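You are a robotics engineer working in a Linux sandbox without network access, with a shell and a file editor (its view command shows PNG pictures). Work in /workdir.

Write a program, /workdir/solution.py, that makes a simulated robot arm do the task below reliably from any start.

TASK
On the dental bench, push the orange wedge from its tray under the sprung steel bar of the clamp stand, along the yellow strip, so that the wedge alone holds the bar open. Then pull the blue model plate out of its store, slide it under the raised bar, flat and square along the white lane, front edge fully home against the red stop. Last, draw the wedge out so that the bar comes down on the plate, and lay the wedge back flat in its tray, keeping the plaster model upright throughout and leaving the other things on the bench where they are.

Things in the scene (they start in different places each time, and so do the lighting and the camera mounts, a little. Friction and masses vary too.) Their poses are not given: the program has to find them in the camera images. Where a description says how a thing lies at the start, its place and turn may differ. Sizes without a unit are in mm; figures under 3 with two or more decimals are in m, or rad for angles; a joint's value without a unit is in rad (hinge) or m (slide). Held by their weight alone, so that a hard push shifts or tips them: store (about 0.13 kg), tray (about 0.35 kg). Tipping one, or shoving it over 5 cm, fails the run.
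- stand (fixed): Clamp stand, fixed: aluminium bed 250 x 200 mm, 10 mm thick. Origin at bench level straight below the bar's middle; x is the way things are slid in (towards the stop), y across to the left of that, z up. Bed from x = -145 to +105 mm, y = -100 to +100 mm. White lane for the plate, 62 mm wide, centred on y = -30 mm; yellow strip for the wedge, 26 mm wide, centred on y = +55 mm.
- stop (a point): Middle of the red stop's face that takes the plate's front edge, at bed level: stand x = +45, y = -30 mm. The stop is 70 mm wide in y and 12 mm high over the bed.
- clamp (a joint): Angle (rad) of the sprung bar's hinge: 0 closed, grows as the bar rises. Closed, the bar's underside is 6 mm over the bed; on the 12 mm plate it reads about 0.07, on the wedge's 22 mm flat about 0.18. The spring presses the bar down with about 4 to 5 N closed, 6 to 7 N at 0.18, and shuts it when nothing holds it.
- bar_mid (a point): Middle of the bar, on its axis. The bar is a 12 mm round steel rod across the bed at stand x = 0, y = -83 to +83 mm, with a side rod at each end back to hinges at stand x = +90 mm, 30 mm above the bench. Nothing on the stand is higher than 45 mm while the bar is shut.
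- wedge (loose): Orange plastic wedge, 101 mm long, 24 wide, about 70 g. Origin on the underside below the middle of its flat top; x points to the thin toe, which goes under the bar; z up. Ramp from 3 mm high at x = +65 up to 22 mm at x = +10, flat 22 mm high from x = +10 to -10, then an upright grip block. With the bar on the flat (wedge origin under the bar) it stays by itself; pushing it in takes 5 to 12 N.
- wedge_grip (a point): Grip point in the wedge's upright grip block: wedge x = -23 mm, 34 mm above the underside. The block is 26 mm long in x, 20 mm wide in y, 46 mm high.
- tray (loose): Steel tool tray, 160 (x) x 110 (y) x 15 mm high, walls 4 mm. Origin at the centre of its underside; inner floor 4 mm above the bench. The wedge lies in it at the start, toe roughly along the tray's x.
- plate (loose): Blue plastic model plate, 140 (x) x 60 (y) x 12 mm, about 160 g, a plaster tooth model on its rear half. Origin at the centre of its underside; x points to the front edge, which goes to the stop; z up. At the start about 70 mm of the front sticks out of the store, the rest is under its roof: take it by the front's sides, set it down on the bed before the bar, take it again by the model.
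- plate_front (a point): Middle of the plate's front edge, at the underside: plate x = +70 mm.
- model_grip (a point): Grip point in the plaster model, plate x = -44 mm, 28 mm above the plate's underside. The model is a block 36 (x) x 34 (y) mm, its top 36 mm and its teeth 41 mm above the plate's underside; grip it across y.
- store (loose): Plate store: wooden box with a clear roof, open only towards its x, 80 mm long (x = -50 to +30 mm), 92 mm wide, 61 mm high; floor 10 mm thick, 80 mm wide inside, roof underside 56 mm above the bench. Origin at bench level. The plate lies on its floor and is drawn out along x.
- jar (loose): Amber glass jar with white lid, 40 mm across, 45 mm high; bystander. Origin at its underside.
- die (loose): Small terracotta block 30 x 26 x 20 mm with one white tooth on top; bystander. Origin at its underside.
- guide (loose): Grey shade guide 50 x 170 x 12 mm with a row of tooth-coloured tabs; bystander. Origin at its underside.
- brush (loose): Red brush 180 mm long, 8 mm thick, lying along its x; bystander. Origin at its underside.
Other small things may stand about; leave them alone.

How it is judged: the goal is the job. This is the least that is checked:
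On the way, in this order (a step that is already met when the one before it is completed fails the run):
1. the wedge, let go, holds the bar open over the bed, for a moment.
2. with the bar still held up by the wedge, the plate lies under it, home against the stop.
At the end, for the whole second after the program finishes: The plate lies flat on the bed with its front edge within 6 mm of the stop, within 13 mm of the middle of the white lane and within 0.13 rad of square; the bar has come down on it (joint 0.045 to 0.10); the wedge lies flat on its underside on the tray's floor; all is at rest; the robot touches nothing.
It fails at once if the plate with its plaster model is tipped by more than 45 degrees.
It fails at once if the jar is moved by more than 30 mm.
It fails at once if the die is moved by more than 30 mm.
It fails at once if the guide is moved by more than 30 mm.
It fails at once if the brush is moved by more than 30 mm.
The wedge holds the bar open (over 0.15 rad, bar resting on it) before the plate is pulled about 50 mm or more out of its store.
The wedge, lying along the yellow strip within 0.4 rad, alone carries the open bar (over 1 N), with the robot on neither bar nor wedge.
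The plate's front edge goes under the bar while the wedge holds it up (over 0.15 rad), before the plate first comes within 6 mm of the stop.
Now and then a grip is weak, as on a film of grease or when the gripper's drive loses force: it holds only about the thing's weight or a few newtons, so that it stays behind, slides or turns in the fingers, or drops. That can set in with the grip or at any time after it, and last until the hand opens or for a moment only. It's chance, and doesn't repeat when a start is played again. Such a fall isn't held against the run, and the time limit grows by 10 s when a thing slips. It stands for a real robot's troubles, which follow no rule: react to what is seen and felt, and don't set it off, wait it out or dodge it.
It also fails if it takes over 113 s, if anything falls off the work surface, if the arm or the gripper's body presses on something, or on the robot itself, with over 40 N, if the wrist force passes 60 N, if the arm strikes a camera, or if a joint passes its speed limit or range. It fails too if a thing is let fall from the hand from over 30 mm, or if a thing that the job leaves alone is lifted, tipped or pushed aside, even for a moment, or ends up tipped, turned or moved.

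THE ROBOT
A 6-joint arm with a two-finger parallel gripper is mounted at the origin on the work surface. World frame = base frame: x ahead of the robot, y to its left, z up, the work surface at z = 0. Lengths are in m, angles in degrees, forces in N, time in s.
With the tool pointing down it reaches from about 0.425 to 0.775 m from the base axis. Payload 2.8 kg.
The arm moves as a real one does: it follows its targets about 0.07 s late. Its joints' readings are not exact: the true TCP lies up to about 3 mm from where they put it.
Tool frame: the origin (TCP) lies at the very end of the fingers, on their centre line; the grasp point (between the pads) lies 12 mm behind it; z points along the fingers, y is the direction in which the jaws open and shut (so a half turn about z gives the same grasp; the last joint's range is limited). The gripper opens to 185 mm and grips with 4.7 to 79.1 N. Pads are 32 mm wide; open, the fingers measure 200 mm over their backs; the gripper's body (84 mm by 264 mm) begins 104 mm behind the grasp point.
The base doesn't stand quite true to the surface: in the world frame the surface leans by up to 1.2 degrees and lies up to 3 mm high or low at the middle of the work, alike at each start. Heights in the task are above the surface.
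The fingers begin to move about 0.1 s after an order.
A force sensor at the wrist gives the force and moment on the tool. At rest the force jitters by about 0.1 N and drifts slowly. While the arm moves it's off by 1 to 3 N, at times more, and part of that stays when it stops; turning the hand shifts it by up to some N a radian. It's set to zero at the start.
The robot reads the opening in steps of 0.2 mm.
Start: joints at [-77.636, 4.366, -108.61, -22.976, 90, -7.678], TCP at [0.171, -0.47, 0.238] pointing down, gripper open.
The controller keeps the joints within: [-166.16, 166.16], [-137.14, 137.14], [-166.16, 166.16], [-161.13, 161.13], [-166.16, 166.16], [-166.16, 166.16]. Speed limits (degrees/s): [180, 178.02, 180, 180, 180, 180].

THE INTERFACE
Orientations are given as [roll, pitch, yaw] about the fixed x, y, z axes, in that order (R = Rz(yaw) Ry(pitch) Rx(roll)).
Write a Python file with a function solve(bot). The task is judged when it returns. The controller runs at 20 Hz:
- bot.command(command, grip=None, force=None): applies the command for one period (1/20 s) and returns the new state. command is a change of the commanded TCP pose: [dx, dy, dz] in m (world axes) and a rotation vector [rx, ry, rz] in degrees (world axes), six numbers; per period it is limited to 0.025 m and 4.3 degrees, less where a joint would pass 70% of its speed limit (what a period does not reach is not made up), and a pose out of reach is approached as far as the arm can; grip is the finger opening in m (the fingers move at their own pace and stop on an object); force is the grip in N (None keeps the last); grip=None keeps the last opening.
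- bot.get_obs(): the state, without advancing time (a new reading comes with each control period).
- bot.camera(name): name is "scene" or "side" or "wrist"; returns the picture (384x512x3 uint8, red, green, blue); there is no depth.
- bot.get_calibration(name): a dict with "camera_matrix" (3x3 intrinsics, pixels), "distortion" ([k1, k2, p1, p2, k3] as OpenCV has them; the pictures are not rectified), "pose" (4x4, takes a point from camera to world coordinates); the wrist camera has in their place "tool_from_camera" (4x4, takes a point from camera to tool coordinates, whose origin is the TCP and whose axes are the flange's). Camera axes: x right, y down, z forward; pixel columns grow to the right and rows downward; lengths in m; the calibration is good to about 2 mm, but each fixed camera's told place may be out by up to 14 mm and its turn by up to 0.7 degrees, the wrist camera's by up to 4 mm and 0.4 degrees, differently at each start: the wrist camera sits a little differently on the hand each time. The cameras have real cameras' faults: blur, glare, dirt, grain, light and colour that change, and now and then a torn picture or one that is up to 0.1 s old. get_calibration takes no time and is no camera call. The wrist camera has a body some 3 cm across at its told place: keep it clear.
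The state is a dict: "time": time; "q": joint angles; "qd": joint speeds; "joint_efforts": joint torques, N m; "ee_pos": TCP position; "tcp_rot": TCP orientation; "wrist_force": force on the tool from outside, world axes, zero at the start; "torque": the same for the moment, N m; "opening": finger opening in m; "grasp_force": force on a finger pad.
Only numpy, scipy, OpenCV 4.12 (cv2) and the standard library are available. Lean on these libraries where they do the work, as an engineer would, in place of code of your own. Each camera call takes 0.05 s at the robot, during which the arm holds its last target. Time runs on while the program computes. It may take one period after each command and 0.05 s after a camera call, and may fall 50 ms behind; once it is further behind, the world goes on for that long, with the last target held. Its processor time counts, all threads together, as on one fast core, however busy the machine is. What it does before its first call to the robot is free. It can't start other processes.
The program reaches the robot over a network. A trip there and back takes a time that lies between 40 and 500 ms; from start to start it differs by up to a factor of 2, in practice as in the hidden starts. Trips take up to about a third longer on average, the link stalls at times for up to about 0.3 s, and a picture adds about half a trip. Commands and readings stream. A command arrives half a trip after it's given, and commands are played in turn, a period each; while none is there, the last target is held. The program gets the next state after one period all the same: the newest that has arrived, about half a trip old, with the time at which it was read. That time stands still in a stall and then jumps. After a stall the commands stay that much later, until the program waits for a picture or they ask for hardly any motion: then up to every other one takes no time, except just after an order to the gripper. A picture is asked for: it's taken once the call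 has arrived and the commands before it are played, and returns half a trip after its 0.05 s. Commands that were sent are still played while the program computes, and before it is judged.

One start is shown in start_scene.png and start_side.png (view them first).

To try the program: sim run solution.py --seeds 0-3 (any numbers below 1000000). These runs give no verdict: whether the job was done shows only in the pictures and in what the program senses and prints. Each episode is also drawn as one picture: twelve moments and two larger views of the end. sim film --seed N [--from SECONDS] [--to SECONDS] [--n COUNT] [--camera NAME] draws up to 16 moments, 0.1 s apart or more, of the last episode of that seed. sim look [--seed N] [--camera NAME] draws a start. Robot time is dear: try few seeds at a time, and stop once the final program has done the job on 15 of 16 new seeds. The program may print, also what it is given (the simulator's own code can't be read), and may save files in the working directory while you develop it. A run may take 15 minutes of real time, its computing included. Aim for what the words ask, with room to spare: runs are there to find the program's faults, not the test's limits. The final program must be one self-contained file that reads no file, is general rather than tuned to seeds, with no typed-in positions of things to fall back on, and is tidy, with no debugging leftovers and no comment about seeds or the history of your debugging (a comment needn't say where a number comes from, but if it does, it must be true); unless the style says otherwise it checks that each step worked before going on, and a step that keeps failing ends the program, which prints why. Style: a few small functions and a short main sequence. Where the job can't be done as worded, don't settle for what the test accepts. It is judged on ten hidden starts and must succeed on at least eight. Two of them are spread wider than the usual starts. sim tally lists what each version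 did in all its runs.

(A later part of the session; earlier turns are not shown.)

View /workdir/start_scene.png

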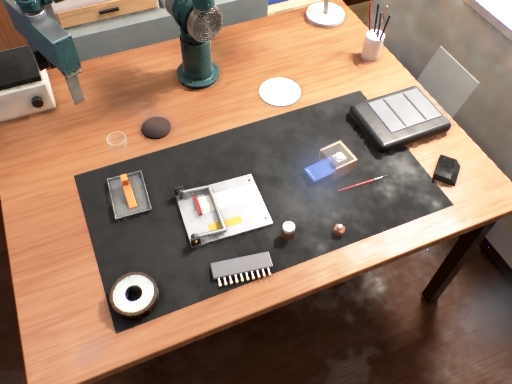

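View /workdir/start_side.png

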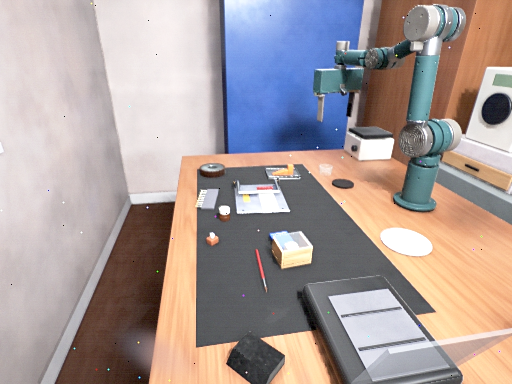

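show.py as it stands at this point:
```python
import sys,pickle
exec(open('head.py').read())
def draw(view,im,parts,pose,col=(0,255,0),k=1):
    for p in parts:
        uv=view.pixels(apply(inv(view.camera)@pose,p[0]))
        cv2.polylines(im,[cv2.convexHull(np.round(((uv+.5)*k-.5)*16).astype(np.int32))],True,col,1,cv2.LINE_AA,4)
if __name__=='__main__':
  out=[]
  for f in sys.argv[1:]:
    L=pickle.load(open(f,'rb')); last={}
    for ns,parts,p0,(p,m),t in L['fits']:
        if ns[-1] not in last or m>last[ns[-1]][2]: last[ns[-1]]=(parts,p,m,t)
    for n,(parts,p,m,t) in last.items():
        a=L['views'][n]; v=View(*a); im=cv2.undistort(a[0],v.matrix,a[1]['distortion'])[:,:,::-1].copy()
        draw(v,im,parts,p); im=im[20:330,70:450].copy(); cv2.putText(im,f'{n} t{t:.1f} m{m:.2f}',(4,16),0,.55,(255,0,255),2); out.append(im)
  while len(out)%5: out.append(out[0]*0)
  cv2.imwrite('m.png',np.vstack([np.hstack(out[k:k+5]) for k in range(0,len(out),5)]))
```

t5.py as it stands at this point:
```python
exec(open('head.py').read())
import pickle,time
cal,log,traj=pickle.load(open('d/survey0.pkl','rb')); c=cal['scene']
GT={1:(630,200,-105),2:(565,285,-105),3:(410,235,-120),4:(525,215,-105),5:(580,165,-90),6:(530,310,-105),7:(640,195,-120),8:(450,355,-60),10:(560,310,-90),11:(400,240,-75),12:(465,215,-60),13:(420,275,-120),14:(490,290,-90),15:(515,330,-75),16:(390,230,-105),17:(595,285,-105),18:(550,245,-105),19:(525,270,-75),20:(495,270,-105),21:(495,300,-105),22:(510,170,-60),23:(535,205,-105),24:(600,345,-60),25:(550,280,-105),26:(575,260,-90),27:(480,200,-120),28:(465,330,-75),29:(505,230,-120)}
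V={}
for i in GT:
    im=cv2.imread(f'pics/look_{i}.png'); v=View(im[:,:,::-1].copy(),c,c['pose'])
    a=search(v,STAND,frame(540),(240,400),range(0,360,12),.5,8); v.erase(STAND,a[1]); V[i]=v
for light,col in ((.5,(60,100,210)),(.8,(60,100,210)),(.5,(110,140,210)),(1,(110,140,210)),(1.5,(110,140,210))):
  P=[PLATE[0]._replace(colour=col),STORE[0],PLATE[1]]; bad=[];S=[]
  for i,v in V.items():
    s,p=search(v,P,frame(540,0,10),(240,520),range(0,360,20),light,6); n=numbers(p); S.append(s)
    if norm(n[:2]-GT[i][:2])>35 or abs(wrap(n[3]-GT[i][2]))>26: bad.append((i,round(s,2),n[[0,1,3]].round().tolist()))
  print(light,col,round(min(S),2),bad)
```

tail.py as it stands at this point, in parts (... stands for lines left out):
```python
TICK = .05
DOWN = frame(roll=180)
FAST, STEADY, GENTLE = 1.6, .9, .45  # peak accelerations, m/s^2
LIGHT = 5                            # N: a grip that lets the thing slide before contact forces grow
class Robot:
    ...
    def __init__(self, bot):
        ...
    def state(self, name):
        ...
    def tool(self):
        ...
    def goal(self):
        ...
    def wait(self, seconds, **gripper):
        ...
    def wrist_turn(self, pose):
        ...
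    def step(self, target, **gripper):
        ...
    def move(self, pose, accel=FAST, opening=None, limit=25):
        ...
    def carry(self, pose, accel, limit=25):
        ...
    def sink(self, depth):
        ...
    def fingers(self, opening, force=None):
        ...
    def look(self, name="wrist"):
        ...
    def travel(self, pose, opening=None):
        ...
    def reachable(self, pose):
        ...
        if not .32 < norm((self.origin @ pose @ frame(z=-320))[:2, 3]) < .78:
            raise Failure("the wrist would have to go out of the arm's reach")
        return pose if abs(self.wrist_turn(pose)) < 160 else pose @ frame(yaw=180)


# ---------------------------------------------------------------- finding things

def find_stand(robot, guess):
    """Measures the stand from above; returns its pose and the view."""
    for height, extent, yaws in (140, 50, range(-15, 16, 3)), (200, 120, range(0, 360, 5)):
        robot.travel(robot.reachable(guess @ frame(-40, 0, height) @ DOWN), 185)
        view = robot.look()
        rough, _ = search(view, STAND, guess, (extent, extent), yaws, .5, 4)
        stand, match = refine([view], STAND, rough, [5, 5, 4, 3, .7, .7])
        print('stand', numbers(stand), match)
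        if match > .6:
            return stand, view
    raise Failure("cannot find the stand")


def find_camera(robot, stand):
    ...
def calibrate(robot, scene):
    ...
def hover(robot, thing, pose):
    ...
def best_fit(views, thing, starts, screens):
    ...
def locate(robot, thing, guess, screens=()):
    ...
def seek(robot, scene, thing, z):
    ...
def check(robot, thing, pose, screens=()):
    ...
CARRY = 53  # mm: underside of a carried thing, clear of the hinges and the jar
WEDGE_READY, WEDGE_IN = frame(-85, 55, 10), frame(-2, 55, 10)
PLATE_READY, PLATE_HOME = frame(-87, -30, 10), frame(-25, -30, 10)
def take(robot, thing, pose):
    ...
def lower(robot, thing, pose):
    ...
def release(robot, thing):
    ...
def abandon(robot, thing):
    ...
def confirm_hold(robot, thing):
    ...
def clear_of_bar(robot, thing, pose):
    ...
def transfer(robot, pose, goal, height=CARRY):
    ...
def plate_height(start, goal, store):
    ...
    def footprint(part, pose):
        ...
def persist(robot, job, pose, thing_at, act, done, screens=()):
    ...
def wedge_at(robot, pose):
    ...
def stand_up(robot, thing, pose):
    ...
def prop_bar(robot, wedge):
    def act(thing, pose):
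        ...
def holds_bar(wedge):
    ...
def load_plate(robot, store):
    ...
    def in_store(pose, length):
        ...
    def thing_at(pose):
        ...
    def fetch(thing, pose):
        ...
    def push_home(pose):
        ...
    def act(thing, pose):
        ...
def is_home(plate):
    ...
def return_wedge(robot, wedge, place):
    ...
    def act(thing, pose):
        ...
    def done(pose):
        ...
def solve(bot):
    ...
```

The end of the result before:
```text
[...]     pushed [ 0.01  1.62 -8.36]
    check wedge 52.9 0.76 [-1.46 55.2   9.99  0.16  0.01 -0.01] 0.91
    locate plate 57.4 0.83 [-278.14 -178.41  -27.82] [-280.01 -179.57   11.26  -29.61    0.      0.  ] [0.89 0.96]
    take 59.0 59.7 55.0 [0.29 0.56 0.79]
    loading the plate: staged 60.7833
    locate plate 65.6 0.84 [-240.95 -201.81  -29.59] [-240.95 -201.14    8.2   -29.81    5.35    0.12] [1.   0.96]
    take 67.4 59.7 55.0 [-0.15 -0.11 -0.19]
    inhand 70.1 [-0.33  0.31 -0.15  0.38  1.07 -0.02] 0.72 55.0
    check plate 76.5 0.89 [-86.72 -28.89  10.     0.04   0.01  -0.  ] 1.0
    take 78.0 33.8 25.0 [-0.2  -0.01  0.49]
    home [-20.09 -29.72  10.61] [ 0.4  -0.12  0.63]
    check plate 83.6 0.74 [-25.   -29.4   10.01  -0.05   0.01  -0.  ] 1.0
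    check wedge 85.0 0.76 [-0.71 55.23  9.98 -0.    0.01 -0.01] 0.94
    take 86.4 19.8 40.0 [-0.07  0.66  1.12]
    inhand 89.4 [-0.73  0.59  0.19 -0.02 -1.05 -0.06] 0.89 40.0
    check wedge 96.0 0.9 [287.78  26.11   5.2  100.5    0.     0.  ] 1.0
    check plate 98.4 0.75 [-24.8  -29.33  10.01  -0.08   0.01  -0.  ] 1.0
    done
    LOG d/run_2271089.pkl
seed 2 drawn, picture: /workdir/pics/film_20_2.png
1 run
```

```bash
cd /workdir; cat > stage2.py <<'E'

_persist = persist
_tray = []
def persist(robot, job, pose, thing_at, act, done, screens=()):
    state = {'n': 0}
    if not _tray: _tray.append(pose)
    def drop(thing, p, goal):
        transfer(robot, p, goal); robot.carry(goal, STEADY); release(robot, thing)
        robot.held = frame(-15, 10) @ robot.held
        raise Upset('staged')
    def staged(thing, p):
        state['n'] += 1
        if state['n'] == 1:
            if job == 'wedging the bar': drop(thing, p, frame(12, 30, 30, 25))
            if job == 'loading the plate':
                robot.carry(p @ frame(z=2.5), GENTLE); robot.carry(p @ frame(83, 0, 2.5), GENTLE)
                drop(thing, p @ frame(83), frame(-165, -50, 13, 20))
            if job == 'returning the wedge':
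                drop(thing, clear_of_bar(robot, thing, p), level(_tray[0] @ frame(35, 0, 0, 10), 18))
        return act(thing, p)
    return _persist(robot, job, pose, thing_at, staged, done, screens)
E
cat head.py tail.py stage2.py devwrap.py > dev.py; sim run dev.py --seeds 3 | tee out.txt; python3 show.py $(grep -o 'd/run.*pkl' out.txt)
```

View /workdir/m.png

```text
seed 3: ran (81.23 s, 2.7 s of it while the program computed)
  peaks (forces smoothed over 0.04 s; joint_speed as a share of its limit): {'wrist_N': 16.61, 'joint_speed': 0.54}
  printed:
    stand [ 490.24 -117.84    2.22  -88.03    0.05   -0.1 ] 1.0
    pads [-2.64  0.47 -1.55] 0.9302325581395349
    calib 6.7 [ 491.12 -120.83    1.77  -87.98   -0.12   -0.49] [ 0.32 -0.31 -0.   -0.09  0.03 -0.08] 0.965478841870824
    locate wedge 10.1 0.88 [279.44  51.9   97.98] [280.57  52.     5.69  99.38   0.     0.  ] [0.99 1.05]
    take 11.4 19.8 40.0 [ 0.21  0.87 -0.57]
    wedging the bar: staged 15.1917
    locate wedge 19.4 0.88 [17.53 25.72 25.01] [19.02 28.18 15.41 28.4   0.    0.  ] [0.86 0.86]
    take 20.8 19.8 39.5 [ 0.76  0.12 -0.35]
    inhand 23.1 [-0.47  0.66  0.22  0.39 -0.25 -0.03] 0.92 39.5
    pushed [-0.3   4.54 -4.85]
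    check wedge 28.5 0.81 [ 1.25 55.44 10.    0.19 -0.    0.  ] 0.93
    locate plate 32.8 0.84 [-289.42   78.13  -12.02] [-286.89   75.54   10.93   -8.39    0.      0.  ] [1.   1.04]
    take 34.4 59.7 55.0 [0.49 0.31 0.07]
    loading the plate: staged 38.9167
    locate plate 43.3 0.89 [-165.97  -47.85   19.99] [-165.57  -49.2     8.47   20.55    0.      0.  ] [1.   1.05]
    take 44.7 34.0 24.9 [0.23 0.64 0.09]
    check plate 49.8 0.9 [-88.54 -28.02  10.02   0.19   0.01   0.  ] 1.0
    take 51.2 33.8 24.9 [ 0.16 -0.34 -0.49]
    home [-21.48 -30.57  10.03] [-0.99  8.8   3.13]
    check plate 56.9 0.73 [-24.64 -29.82  10.02   0.07   0.01   0.  ] 1.0
    check wedge 58.2 0.82 [ 2.24 54.98 10.01  0.4   0.   -0.  ] 0.89
    take 59.6 19.8 40.0 [0.3  0.32 0.13]
    inhand 62.6 [-0.76  0.37  0.11  0.07 -0.93 -0.02] 0.99 40.0
    returning the wedge: staged 66.7417
    locate wedge 70.9 0.84 [274.81  81.   109.37] [273.52  85.4   13.49 107.23   0.     0.  ] [0.93 0.95]
    take 72.6 19.8 40.0 [ 0.01  0.34 -0.26]
    check wedge 77.4 0.88 [280.81  50.64   5.19  99.12   0.01   0.01] 0.98
    check plate 79.8 0.74 [-24.57 -30.02  10.03   0.11   0.02   0.  ] 1.0
    done
    LOG d/run_2272234.pkl
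seed 3 drawn, picture: /workdir/pics/film_21_3.png
1 run
```

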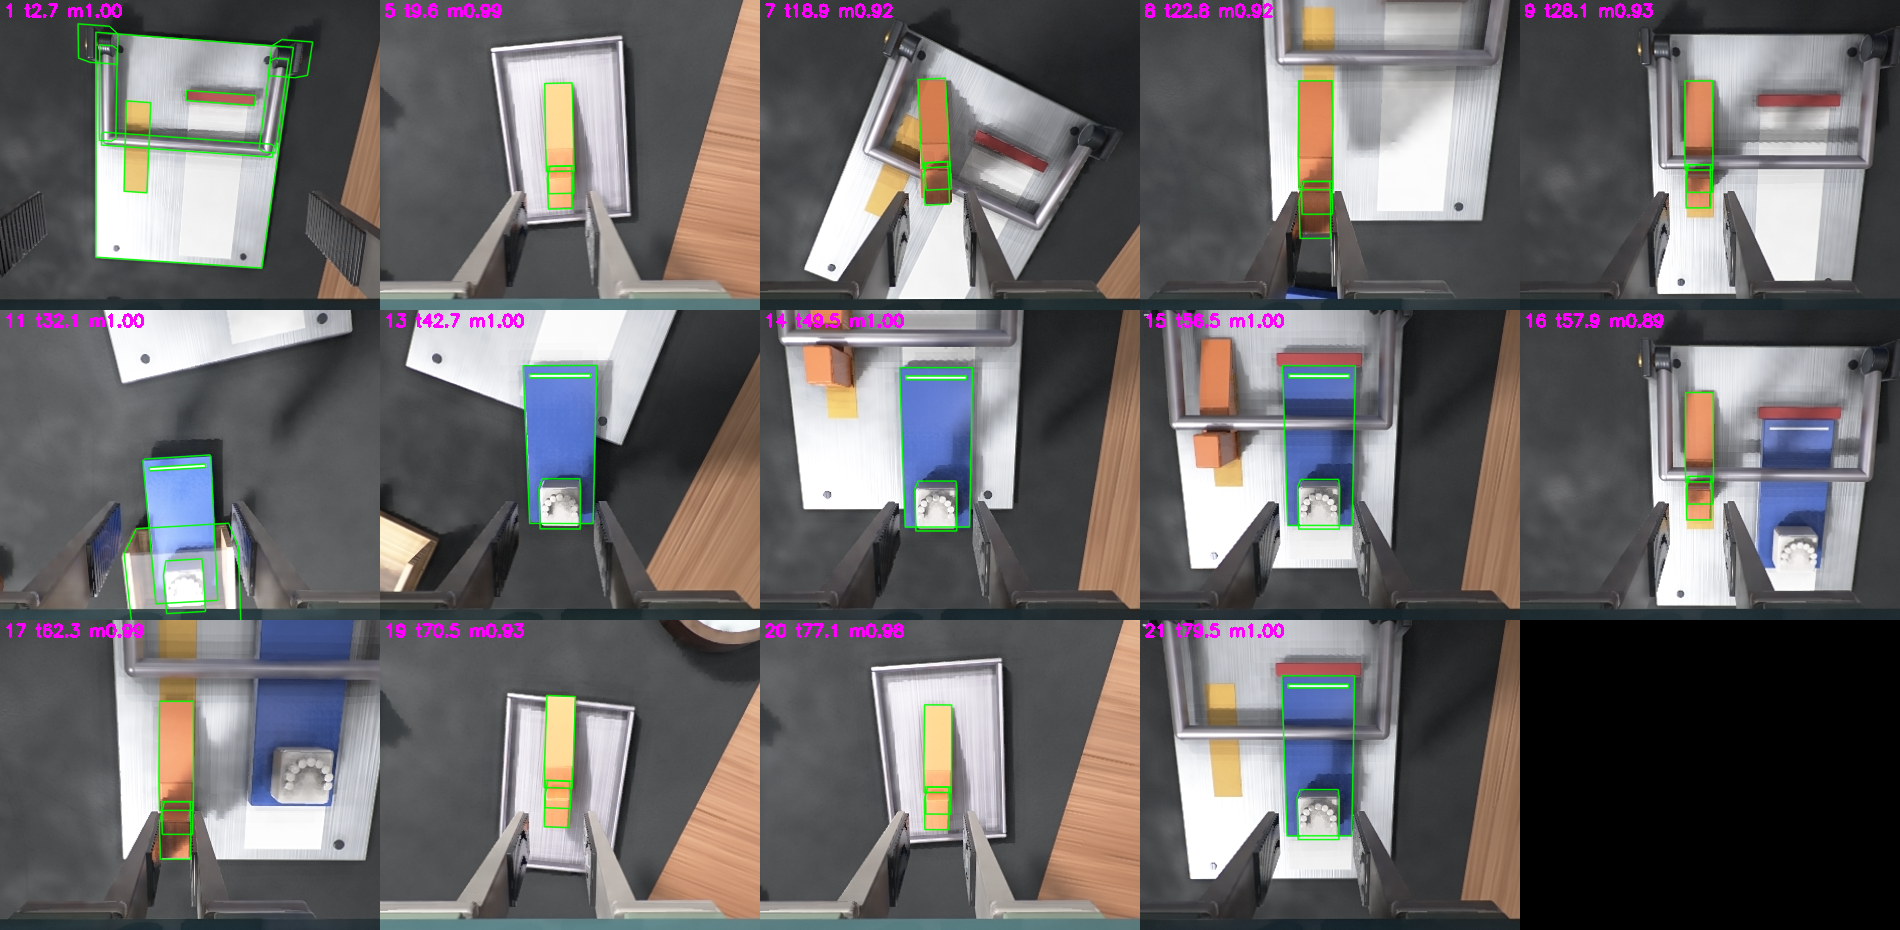

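```bash
cd /workdir; for s in $(seq 100 179); do sim look --seed $s --camera scene; done | sed -n '1p;$p'; cat > t13.py <<'E'
exec(open('head.py').read())
import pickle
cal,log,traj=pickle.load(open('d/survey0.pkl','rb')); c=cal['scene']
def draw(view,im,parts,pose,col=(0,255,0),k=1):
    for p in parts:
        uv=view.pixels(apply(inv(view.camera)@pose,p.corners))
        cv2.polylines(im,[cv2.convexHull(np.round(((uv+.5)*k-.5)*16).astype(np.int32))],True,col,1,cv2.LINE_AA,4)
out=[]
for i in range(30,110):
    im=cv2.imread(f'pics/look_{i}.png'); v=View(im[:,:,::-1].copy(),c,c['pose'])
    S,s=search(v,STAND,frame(540),(240,400),range(0,360,12),.5,8); v.erase(STAND,S); R=[]
    for th,z in ((THE_WEDGE,4),(STORED_PLATE,10)):
        g,sc=search(v,th.parts,frame(530,0,z),(250,540),range(-th.turn,th.turn,20),th.light,5.5); v.erase([Part(box((-70,90),(-55,55),(0,)),MAT)],g); R.append((g,sc))
        draw(v,im,th.parts[:2],g)
    draw(v,im,STAND[:3],S); f=lambda p:numbers(p)[[0,1,3]].round().astype(int).tolist()
    print(i+70,f(S),round(s,2),'W',f(R[0][0]),round(R[0][1],2),'P',f(R[1][0]),round(R[1][1],2),'rel',f(inv(S)@R[1][0]))
    im=cv2.resize(im[100:310,50:440],None,fx=.62,fy=.62,interpolation=cv2.INTER_AREA); cv2.putText(im,str(i+70),(2,12),0,.45,(255,0,0),1); out.append(im)
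cv2.imwrite('m.png',np.vstack([np.hstack(out[k:k+8]) for k in range(0,80,8)]))
E
python3 t13.py
```

View /workdir/m.png

```text
picture: /workdir/pics/look_30.png
picture: /workdir/pics/look_109.png
100 [676, -72, -108] 0.61 W [541, -402, -10] 0.61 P [607, 192, -80] 0.49 rel [-230, -147, 28]
101 [484, -56, -96] 0.66 W [497, -297, 10] 0.67 P [574, 192, -100] 0.74 rel [-257, 64, -4]
102 [516, 16, -96] 0.72 W [431, -478, 30] 0.68 P [546, 308, -100] 0.76 rel [-294, 0, -4]
103 [516, -16, -108] 0.37 W [387, -473, -10] 0.66 P [602, 280, -80] 0.66 rel [-308, -10, 28]
104 [428, -72, -96] 0.72 W [431, -346, 10] 0.69 P [431, 275, -80] 0.71 rel [-345, -33, 16]
105 [460, -104, -96] 0.69 W [541, -297, 10] 0.75 P [519, 297, -80] 0.75 rel [-405, 17, 16]
106 [484, -32, -96] 0.7 W [558, -330, -10] 0.77 P [497, 280, -80] 0.69 rel [-312, -20, 16]
107 [452, -96, -84] 0.62 W [409, -434, 30] 0.63 P [409, 336, -60] 0.7 rel [-434, 2, 24]
108 [652, -168, -96] 0.73 W [458, -495, 10] 0.69 P [470, 192, -80] 0.76 rel [-339, -219, 16]
109 [612, -96, -96] 0.71 W [282, 319, -90] 0.53 P [431, 248, -80] 0.67 rel [-323, -216, 16]
110 [668, -40, -84] 0.58 W [536, 286, -70] 0.52 P [458, -440, 0] 0.44 rel [376, -250, 84]
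111 [572, -16, -84] 0.71 W [426, -434, 10] 0.6 P [624, 264, -100] 0.75 rel [-273, 80, -16]
112 [532, -32, -108] 0.72 W [585, -264, 10] 0.67 P [404, 346, -100] 0.76 rel [-320, -239, 8]
113 [564, -144, -96] 0.59 W [530, -385, 10] 0.56 P [470, 270, -100] 0.73 rel [-401, -137, -4]
114 [540, -136, -84] 0.74 W [530, -451, 30] 0.65 P [558, 292, -100] 0.78 rel [-423, 62, -16]
115 [636, -32, -84] 0.65 W [470, -456, 10] 0.7 P [436, 264, -80] 0.69 rel [-315, -167, 4]
116 [588, -104, -84] 0.66 W [574, -341, -10] 0.79 P [404, 286, -80] 0.54 rel [-407, -143, 4]
117 [476, -64, -96] 0.74 W [514, -297, 10] 0.71 P [492, 242, -100] 0.83 rel [-306, -17, -4]
118 [500, -128, -96] 0.66 W [475, -407, 10] 0.54 P [436, 363, -40] 0.44 rel [-482, -114, 56]
119 [444, -48, -108] 0.49 W [360, -368, 10] 0.64 P [590, 192, -120] 0.68 rel [-274, 65, -12]
120 [484, 8, -84] 0.67 W [470, -341, 10] 0.65 P [392, 341, -80] 0.71 rel [-341, -56, 4]
121 [604, -216, -96] 0.67 W [503, -434, 10] 0.69 P [453, 280, -100] 0.82 rel [-478, -202, -4]
122 [628, -192, -96] 0.43 W [398, -390, -10] 0.7 P [503, 209, -100] 0.78 rel [-386, -167, -4]
123 [532, -48, -96] 0.69 W [420, -456, 10] 0.68 P [525, 314, -100] 0.75 rel [-359, -45, -4]
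124 [460, -40, -84] 0.74 W [436, -330, -10] 0.67 P [624, 226, -120] 0.78 rel [-247, 190, -36]
125 [612, -184, -96] 0.73 W [436, -418, -10] 0.73 P [480, 302, -80] 0.68 rel [-470, -182, 16]
126 [540, -64, -72] 0.73 W [338, -297, 10] 0.56 P [464, 264, -80] 0.77 rel [-335, 29, -8]
127 [540, -72, -72] 0.69 W [486, -286, 10] 0.63 P [536, 231, -80] 0.76 rel [-290, 89, -8]
128 [564, -40, -96] 0.67 W [530, -308, 10] 0.64 P [480, 363, -80] 0.69 rel [-392, -125, 16]
129 [556, -24, -84] 0.65 W [458, -380, 10] 0.66 P [497, 209, -80] 0.74 rel [-238, -34, 4]
130 [444, -48, -96] 0.68 W [431, -319, 10] 0.74 P [508, 324, -100] 0.69 rel [-377, 25, -4]
131 [572, -168, -96] 0.61 W [299, 258, -90] 0.58 P [536, -468, -180] 0.51 rel [302, -5, -84]
132 [532, -32, -84] 0.71 W [492, -275, -10] 0.79 P [436, 264, -60] 0.71 rel [-304, -64, 24]
133 [588, -80, -84] 0.69 W [503, -407, 10] 0.74 P [448, 214, -80] 0.71 rel [-308, -109, 4]
134 [524, -24, -84] 0.76 W [436, -418, -10] 0.72 P [458, 286, -80] 0.72 rel [-315, -33, 4]
135 [652, -48, -72] 0.71 W [530, -484, 10] 0.73 P [448, 138, -120] 0.72 rel [-240, -137, -48]
136 [572, -104, -96] 0.62 W [387, -429, 10] 0.67 P [602, 187, -80] 0.66 rel [-292, -1, 16]
137 [572, -88, -84] 0.76 W [475, -297, 10] 0.74 P [470, 220, -120] 0.82 rel [-317, -70, -36]
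138 [532, -16, -72] 0.67 W [552, -352, 10] 0.68 P [525, 280, -120] 0.78 rel [-284, 84, -48]
139 [508, -72, -108] 0.71 W [354, -297, -10] 0.75 P [530, 187, -120] 0.78 rel [-253, -59, -12]
140 [548, 40, -96] 0.74 W [426, -286, 10] 0.66 P [475, 319, -80] 0.79 rel [-270, -102, 16]
141 [500, -32, -96] 0.73 W [387, -374, -10] 0.79 P [536, 297, -100] 0.67 rel [-331, 1, -4]
142 [556, -96, -72] 0.68 W [492, -352, 10] 0.64 P [536, 198, -100] 0.66 rel [-286, 71, -28]
143 [564, -96, -84] 0.74 W [326, -358, 30] 0.62 P [376, 280, -120] 0.77 rel [-394, -148, -36]
144 [532, -160, -108] 0.47 W [508, -368, -10] 0.61 P [486, 253, -80] 0.69 rel [-379, -171, 28]
145 [476, -320, -96] 0.32 W [519, 77, -70] 0.47 P [596, 258, -100] 0.47 rel [-588, 59, -4]
146 [524, -136, -96] 0.58 W [371, -429, 10] 0.47 P [409, 297, -80] 0.68 rel [-419, -160, 16]
147 [604, -16, -84] 0.71 W [492, -501, 30] 0.7 P [448, 231, -100] 0.81 rel [-262, -130, -16]
148 [612, -104, -84] 0.74 W [436, -434, -10] 0.66 P [442, 214, -100] 0.82 rel [-335, -136, -16]
149 [540, 16, -84] 0.72 W [464, -270, -30] 0.61 P [470, 248, -80] 0.74 rel [-238, -46, 4]
150 [476, -32, -96] 0.49 W [409, -270, 10] 0.46 P [552, 236, -120] 0.69 rel [-275, 48, -24]
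151 [476, 40, -84] 0.72 W [453, -490, 50] 0.63 P [546, 292, -100] 0.74 rel [-243, 96, -16]
152 [572, -224, -84] 0.63 W [480, -478, -10] 0.63 P [607, 275, -80] 0.77 rel [-493, 87, 4]
153 [596, -216, -84] 0.66 W [371, -407, 10] 0.61 P [585, 297, -80] 0.71 rel [-511, 43, 4]
154 [468, -16, -96] 0.76 W [503, -456, 10] 0.61 P [607, 275, -80] 0.68 rel [-304, 108, 16]
155 [564, -32, -84] 0.69 W [585, -418, -10] 0.58 P [624, 220, -80] 0.77 rel [-244, 86, 4]
156 [476, -176, -108] 0.76 W [316, -424, 30] 0.58 P [354, 280, -60] 0.66 rel [-396, -257, 48]
157 [604, 56, -96] 0.67 W [343, -380, 30] 0.68 P [568, 330, -80] 0.47 rel [-269, -64, 16]
158 [588, -136, -84] 0.73 W [398, -352, -10] 0.74 P [508, 248, -80] 0.7 rel [-390, -39, 4]
159 [580, -72, -96] 0.71 W [409, -396, 10] 0.63 P [558, 253, -80] 0.79 rel [-321, -56, 16]
160 [620, -16, -84] 0.79 W [414, -396, -10] 0.77 P [420, 176, -100] 0.74 rel [-212, -179, -16]
161 [588, -16, -96] 0.74 W [420, -418, 10] 0.62 P [404, 280, -80] 0.74 rel [-276, -214, 16]
162 [492, -152, -84] 0.7 W [442, -429, 10] 0.7 P [420, 165, -120] 0.77 rel [-323, -38, -36]
163 [564, -120, -84] 0.67 W [558, -308, 30] 0.65 P [536, 236, -80] 0.73 rel [-358, 9, 4]
164 [556, -40, -96] 0.55 W [552, -407, 30] 0.6 P [514, 248, -80] 0.66 rel [-281, -72, 16]
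165 [508, -192, -72] 0.59 W [458, -484, 30] 0.56 P [530, 319, -60] 0.48 rel [-479, 179, 12]
166 [516, -16, -96] 0.66 W [453, -275, -10] 0.78 P [514, 214, -80] 0.77 rel [-229, -27, 16]
167 [628, -96, -108] 0.71 W [541, -308, -10] 0.72 P [541, 330, -80] 0.69 rel [-378, -214, 28]
168 [596, -192, -84] 0.63 W [404, -424, -10] 0.45 P [453, 264, -80] 0.69 rel [-468, -95, 4]
169 [660, 40, -84] 0.75 W [458, -352, 10] 0.72 P [602, 319, -80] 0.68 rel [-284, -29, 4]
170 [492, 16, -72] 0.57 W [568, 358, -90] 0.47 P [448, -434, 0] 0.46 rel [415, -182, 72]
171 [500, 56, -96] 0.64 W [470, -407, 30] 0.6 P [530, 390, -180] 0.47 rel [-336, -5, -84]
172 [492, -112, -96] 0.66 W [288, -214, -90] 0.46 P [426, 209, -80] 0.72 rel [-312, -100, 16]
173 [524, -144, -96] 0.72 W [426, -418, 10] 0.71 P [574, 236, -120] 0.82 rel [-384, 10, -24]
174 [644, -128, -96] 0.68 W [338, -352, 10] 0.56 P [525, 270, -60] 0.73 rel [-383, -160, 36]
175 [548, -144, -108] 0.7 W [338, -402, 10] 0.7 P [503, 346, -80] 0.74 rel [-452, -195, 28]
176 [612, -128, -84] 0.71 W [409, -368, 10] 0.62 P [464, 302, -80] 0.71 rel [-444, -102, 4]
177 [620, -32, -84] 0.64 W [354, -468, 10] 0.7 P [453, 258, -60] 0.64 rel [-306, -136, 24]
178 [660, -96, -84] 0.73 W [470, -380, 10] 0.74 P [470, 226, -100] 0.81 rel [-340, -156, -16]
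179 [484, -16, -108] 0.71 W [436, -402, -10] 0.63 P [464, 324, -60] 0.69 rel [-318, -124, 48]
```

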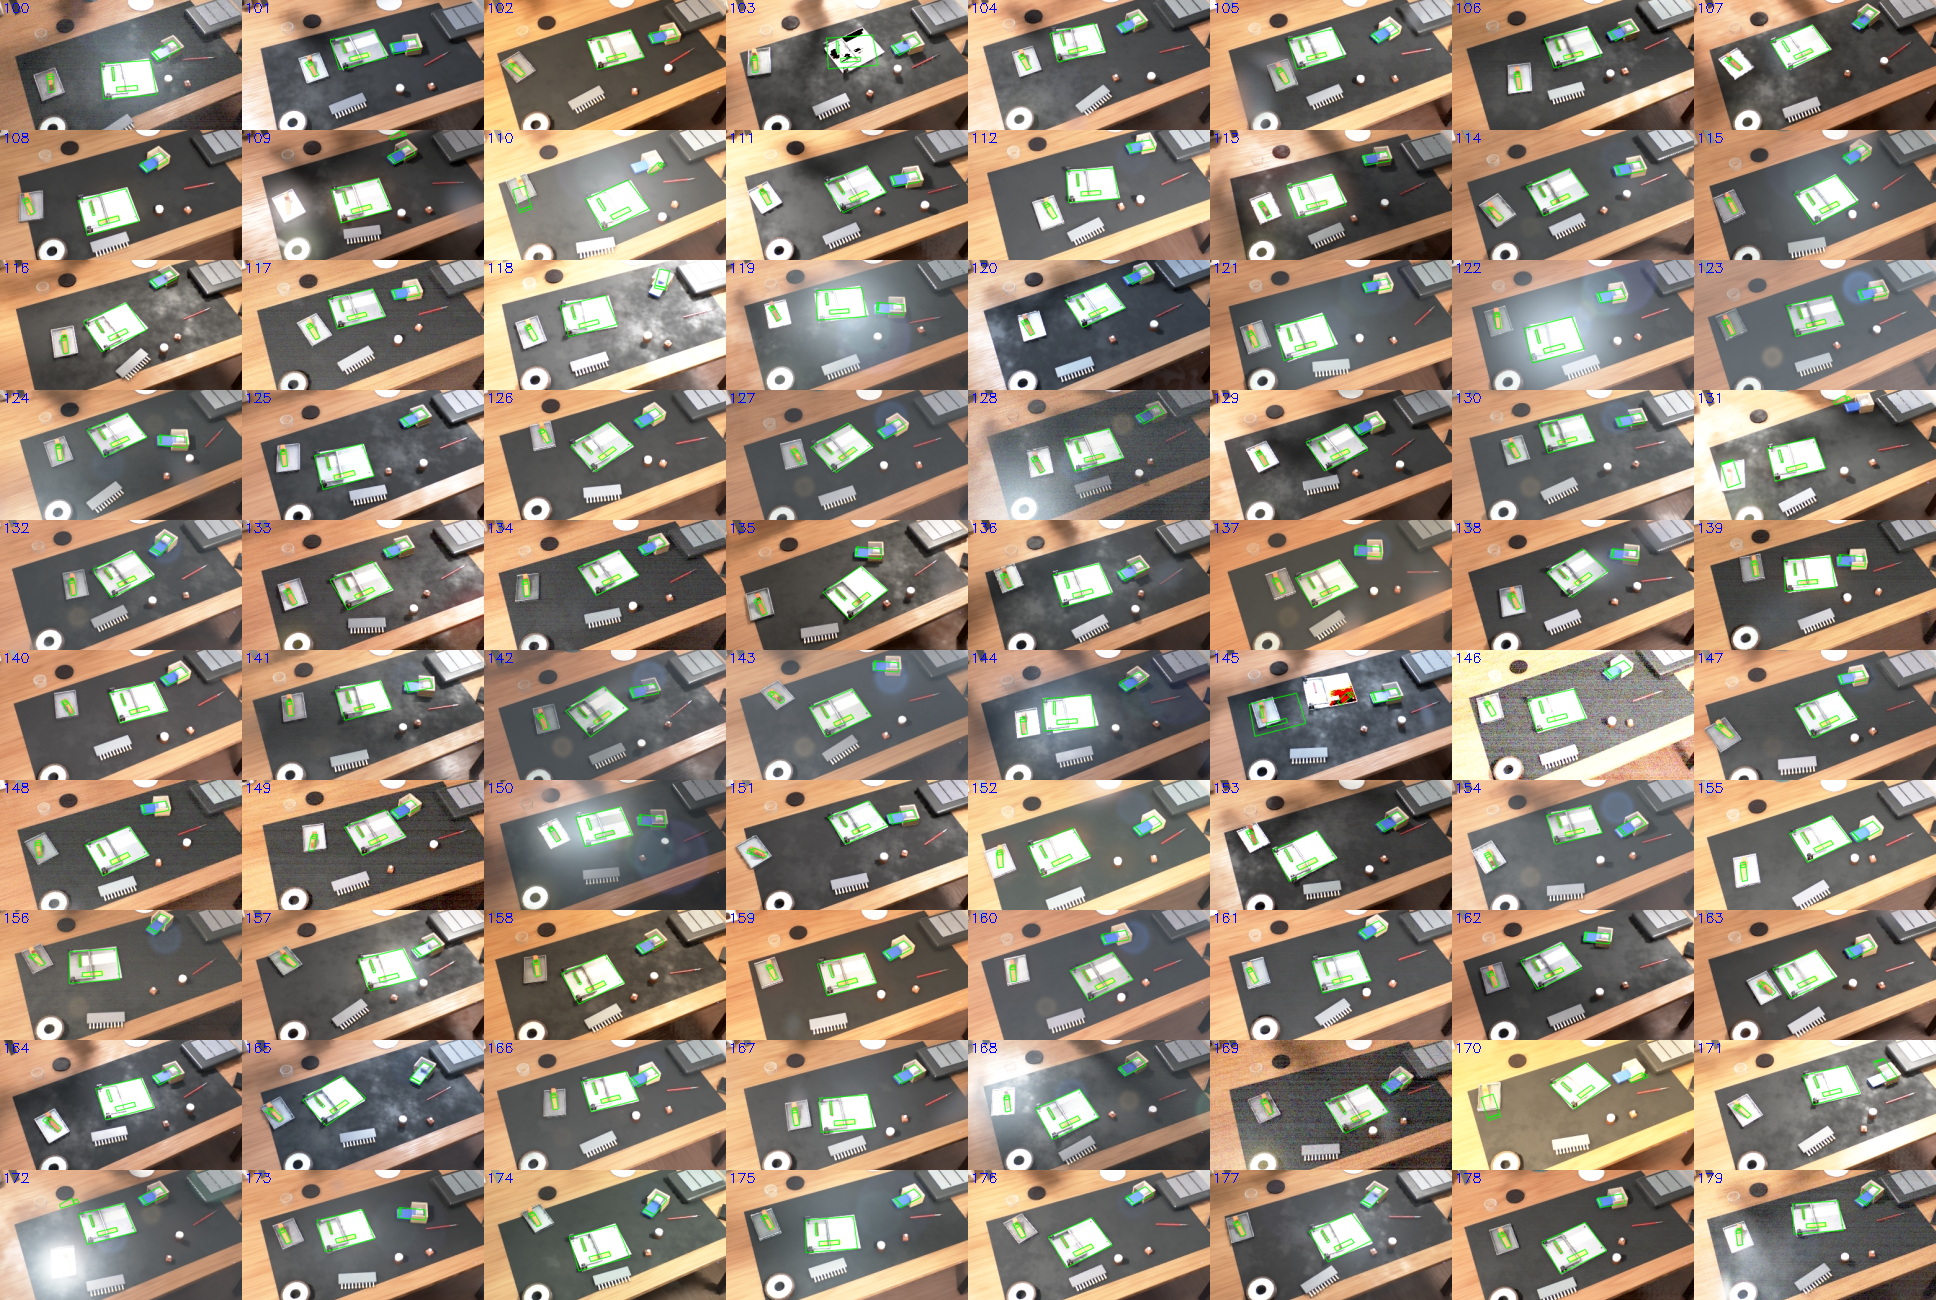

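```bash
cd /workdir; python3 - <<'E'
s=open('tail.py').read()
a=s.index("def find_stand(")
s=s[:a]+'''def survey(robot):
    """Overviews of the bench by the scene and wrist cameras, as (view, middle of its patch, extent)."""
    overviews = [(robot.look("scene"), frame(540), (240, 540))]
    for bearing in -35, 15:
        robot.move(frame(yaw=bearing) @ frame(530, 0, 270) @ DOWN, opening=1)
        view = robot.look()
        view.erase(hand(view.opening), view.tool)
        overviews.append((view, frame(yaw=bearing) @ frame(550), (170, 260)))
    return overviews


def spot(overviews, parts, z, yaws, light, cell):
    """The likeliest world pose of a shape lying at height z, which is then erased from the overviews."""
    found = [search(view, parts, middle @ frame(z=z), extent, yaws, light, cell) for view, middle, extent in overviews]
    print('spot', [(numbers(p)[[0, 1, 3]].round().tolist(), round(s, 2)) for p, s in found])
    pose, _ = max(found, key=by_score)
    for view, _, _ in overviews:
        view.erase(parts, pose)
    return pose


'''+s[a:]
open('tail.py','w').write(s)
E
(cat head.py tail.py; cat <<'E'
def solve(bot):
    robot = Robot(bot); o = survey(robot)
    spot(o, STAND, 0, range(0, 360, 12), .5, 8); spot(o, STORED_PLATE.parts, 10, range(0, 360, 20), 1.2, 6); spot(o, WEDGE, 4, range(-90, 90, 20), 0, 5)
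E
cat devwrap.py) > dev.py; sim run dev.py --seeds 103,109,110,131,145,146,170,172 | tee out.txt | grep -v -e peaks -e printed -e drawn; python3 - <<'E'
import pickle,re,cv2,numpy as np
out=[]
for f in re.findall(r'd/run_\d+.pkl',open('out.txt').read()):
    L=pickle.load(open(f,'rb')); out+=[cv2.resize(v[0][:,:,::-1],(384,288),interpolation=cv2.INTER_AREA) for v in L['views'][1:]]
cv2.imwrite('m.png',np.vstack([np.hstack(out[k:k+4]) for k in range(0,16,4)]))
E
cp out.txt hard.txt
```

View /workdir/m.png

```text
seed 103: ran (7.86 s, 1.93 s of it while the program computed)
    spot [([524.0, -32.0, -108.0], 0.37), ([460.0, -9.0, -167.0], 0.35), ([514.0, -11.0, -81.0], 0.69)]
    spot [([600.0, 264.0, -80.0], 0.67), ([254.0, -324.0, 65.0], 0.4), ([612.0, 282.0, -105.0], 0.68)]
    spot [([385.0, -475.0, -10.0], 0.67), ([369.0, -466.0, -5.0], 0.84), ([763.0, -65.0, 65.0], 0.3)]
    LOG d/run_2275737.pkl
seed 109: ran (7.75 s, 1.84 s of it while the program computed)
    spot [([636.0, -96.0, -96.0], 0.72), ([624.0, -124.0, -95.0], 0.47), ([644.0, 32.0, 87.0], 0.37)]
    spot [([444.0, 228.0, -80.0], 0.7), ([547.0, -449.0, 5.0], 0.42), ([444.0, 212.0, -65.0], 0.64)]
    spot [([520.0, -420.0, -10.0], 0.62), ([521.0, -450.0, -5.0], 0.7), ([300.0, 349.0, 85.0], 0.27)]
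    LOG d/run_2275735.pkl
seed 110: ran (7.68 s, 1.82 s of it while the program computed)
    spot [([684.0, -56.0, -96.0], 0.57), ([610.0, -144.0, -131.0], 0.33), ([669.0, -61.0, -93.0], 0.61)]
    spot [([546.0, 204.0, -100.0], 0.75), ([378.0, -440.0, -175.0], 0.44), ([520.0, 208.0, -85.0], 0.73)]
    spot [([400.0, -420.0, 10.0], 0.51), ([362.0, -424.0, 15.0], 0.63), ([478.0, 263.0, 85.0], 0.45)]
    LOG d/run_2275732.pkl
seed 131: ran (7.82 s, 1.81 s of it while the program computed)
    spot [([580.0, -160.0, -96.0], 0.64), ([567.0, -163.0, -95.0], 0.73), ([600.0, -21.0, 75.0], 0.35)]
    spot [([390.0, 324.0, -100.0], 0.67), ([539.0, -451.0, 5.0], 0.41), ([392.0, 316.0, -105.0], 0.71)]
    spot [([305.0, 290.0, -90.0], 0.58), ([527.0, -485.0, -5.0], 0.73), ([300.0, 349.0, 85.0], 0.25)]
    LOG d/run_2275737.pkl
seed 145: ran (8.0 s, 1.71 s of it while the program computed)
    spot [([508.0, 16.0, 0.0], 0.38), ([453.0, -34.0, -107.0], 0.43), ([453.0, -61.0, -93.0], 0.6)]
    spot [([474.0, -366.0, 180.0], 0.51), ([454.0, -216.0, 165.0], 0.49), ([601.0, 229.0, -105.0], 0.7)]
    spot [([465.0, -380.0, -10.0], 0.59), ([462.0, -378.0, -5.0], 0.85), ([708.0, 3.0, 45.0], 0.27)]
    LOG d/run_2275815.pkl
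seed 146: ran (7.92 s, 1.66 s of it while the program computed)
    spot [([572.0, -144.0, -96.0], 0.57), ([556.0, -165.0, -95.0], 0.71), ([567.0, -113.0, 3.0], 0.36)]
    spot [([468.0, 270.0, -80.0], 0.72), ([254.0, -324.0, 65.0], 0.38), ([467.0, 243.0, -85.0], 0.71)]
    spot [([415.0, -430.0, 10.0], 0.48), ([402.0, -446.0, -5.0], 0.76), ([671.0, 278.0, 85.0], 0.35)]
    LOG d/run_2275814.pkl
seed 170: ran (7.57 s, 1.85 s of it while the program computed)
    spot [([500.0, 0.0, -72.0], 0.56), ([479.0, -23.0, -143.0], 0.32), ([503.0, 2.0, -81.0], 0.65)]
    spot [([528.0, 276.0, -80.0], 0.74), ([385.0, -430.0, 165.0], 0.44), ([548.0, 290.0, -85.0], 0.76)]
    spot [([665.0, 330.0, 70.0], 0.43), ([362.0, -442.0, -5.0], 0.54), ([667.0, 293.0, 65.0], 0.35)]
    LOG d/run_2275816.pkl
seed 172: ran (7.79 s, 1.71 s of it while the program computed)
    spot [([492.0, -120.0, -96.0], 0.63), ([493.0, -101.0, -95.0], 0.67), ([485.0, -118.0, -93.0], 0.68)]
    spot [([426.0, 192.0, -80.0], 0.73), ([585.0, -344.0, 145.0], 0.41), ([431.0, 215.0, -85.0], 0.59)]
    spot [([675.0, 535.0, -10.0], 0.49), ([629.0, -349.0, -5.0], 0.75), ([300.0, 349.0, 85.0], 0.19)]
    LOG d/run_2275813.pkl
8 run
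```

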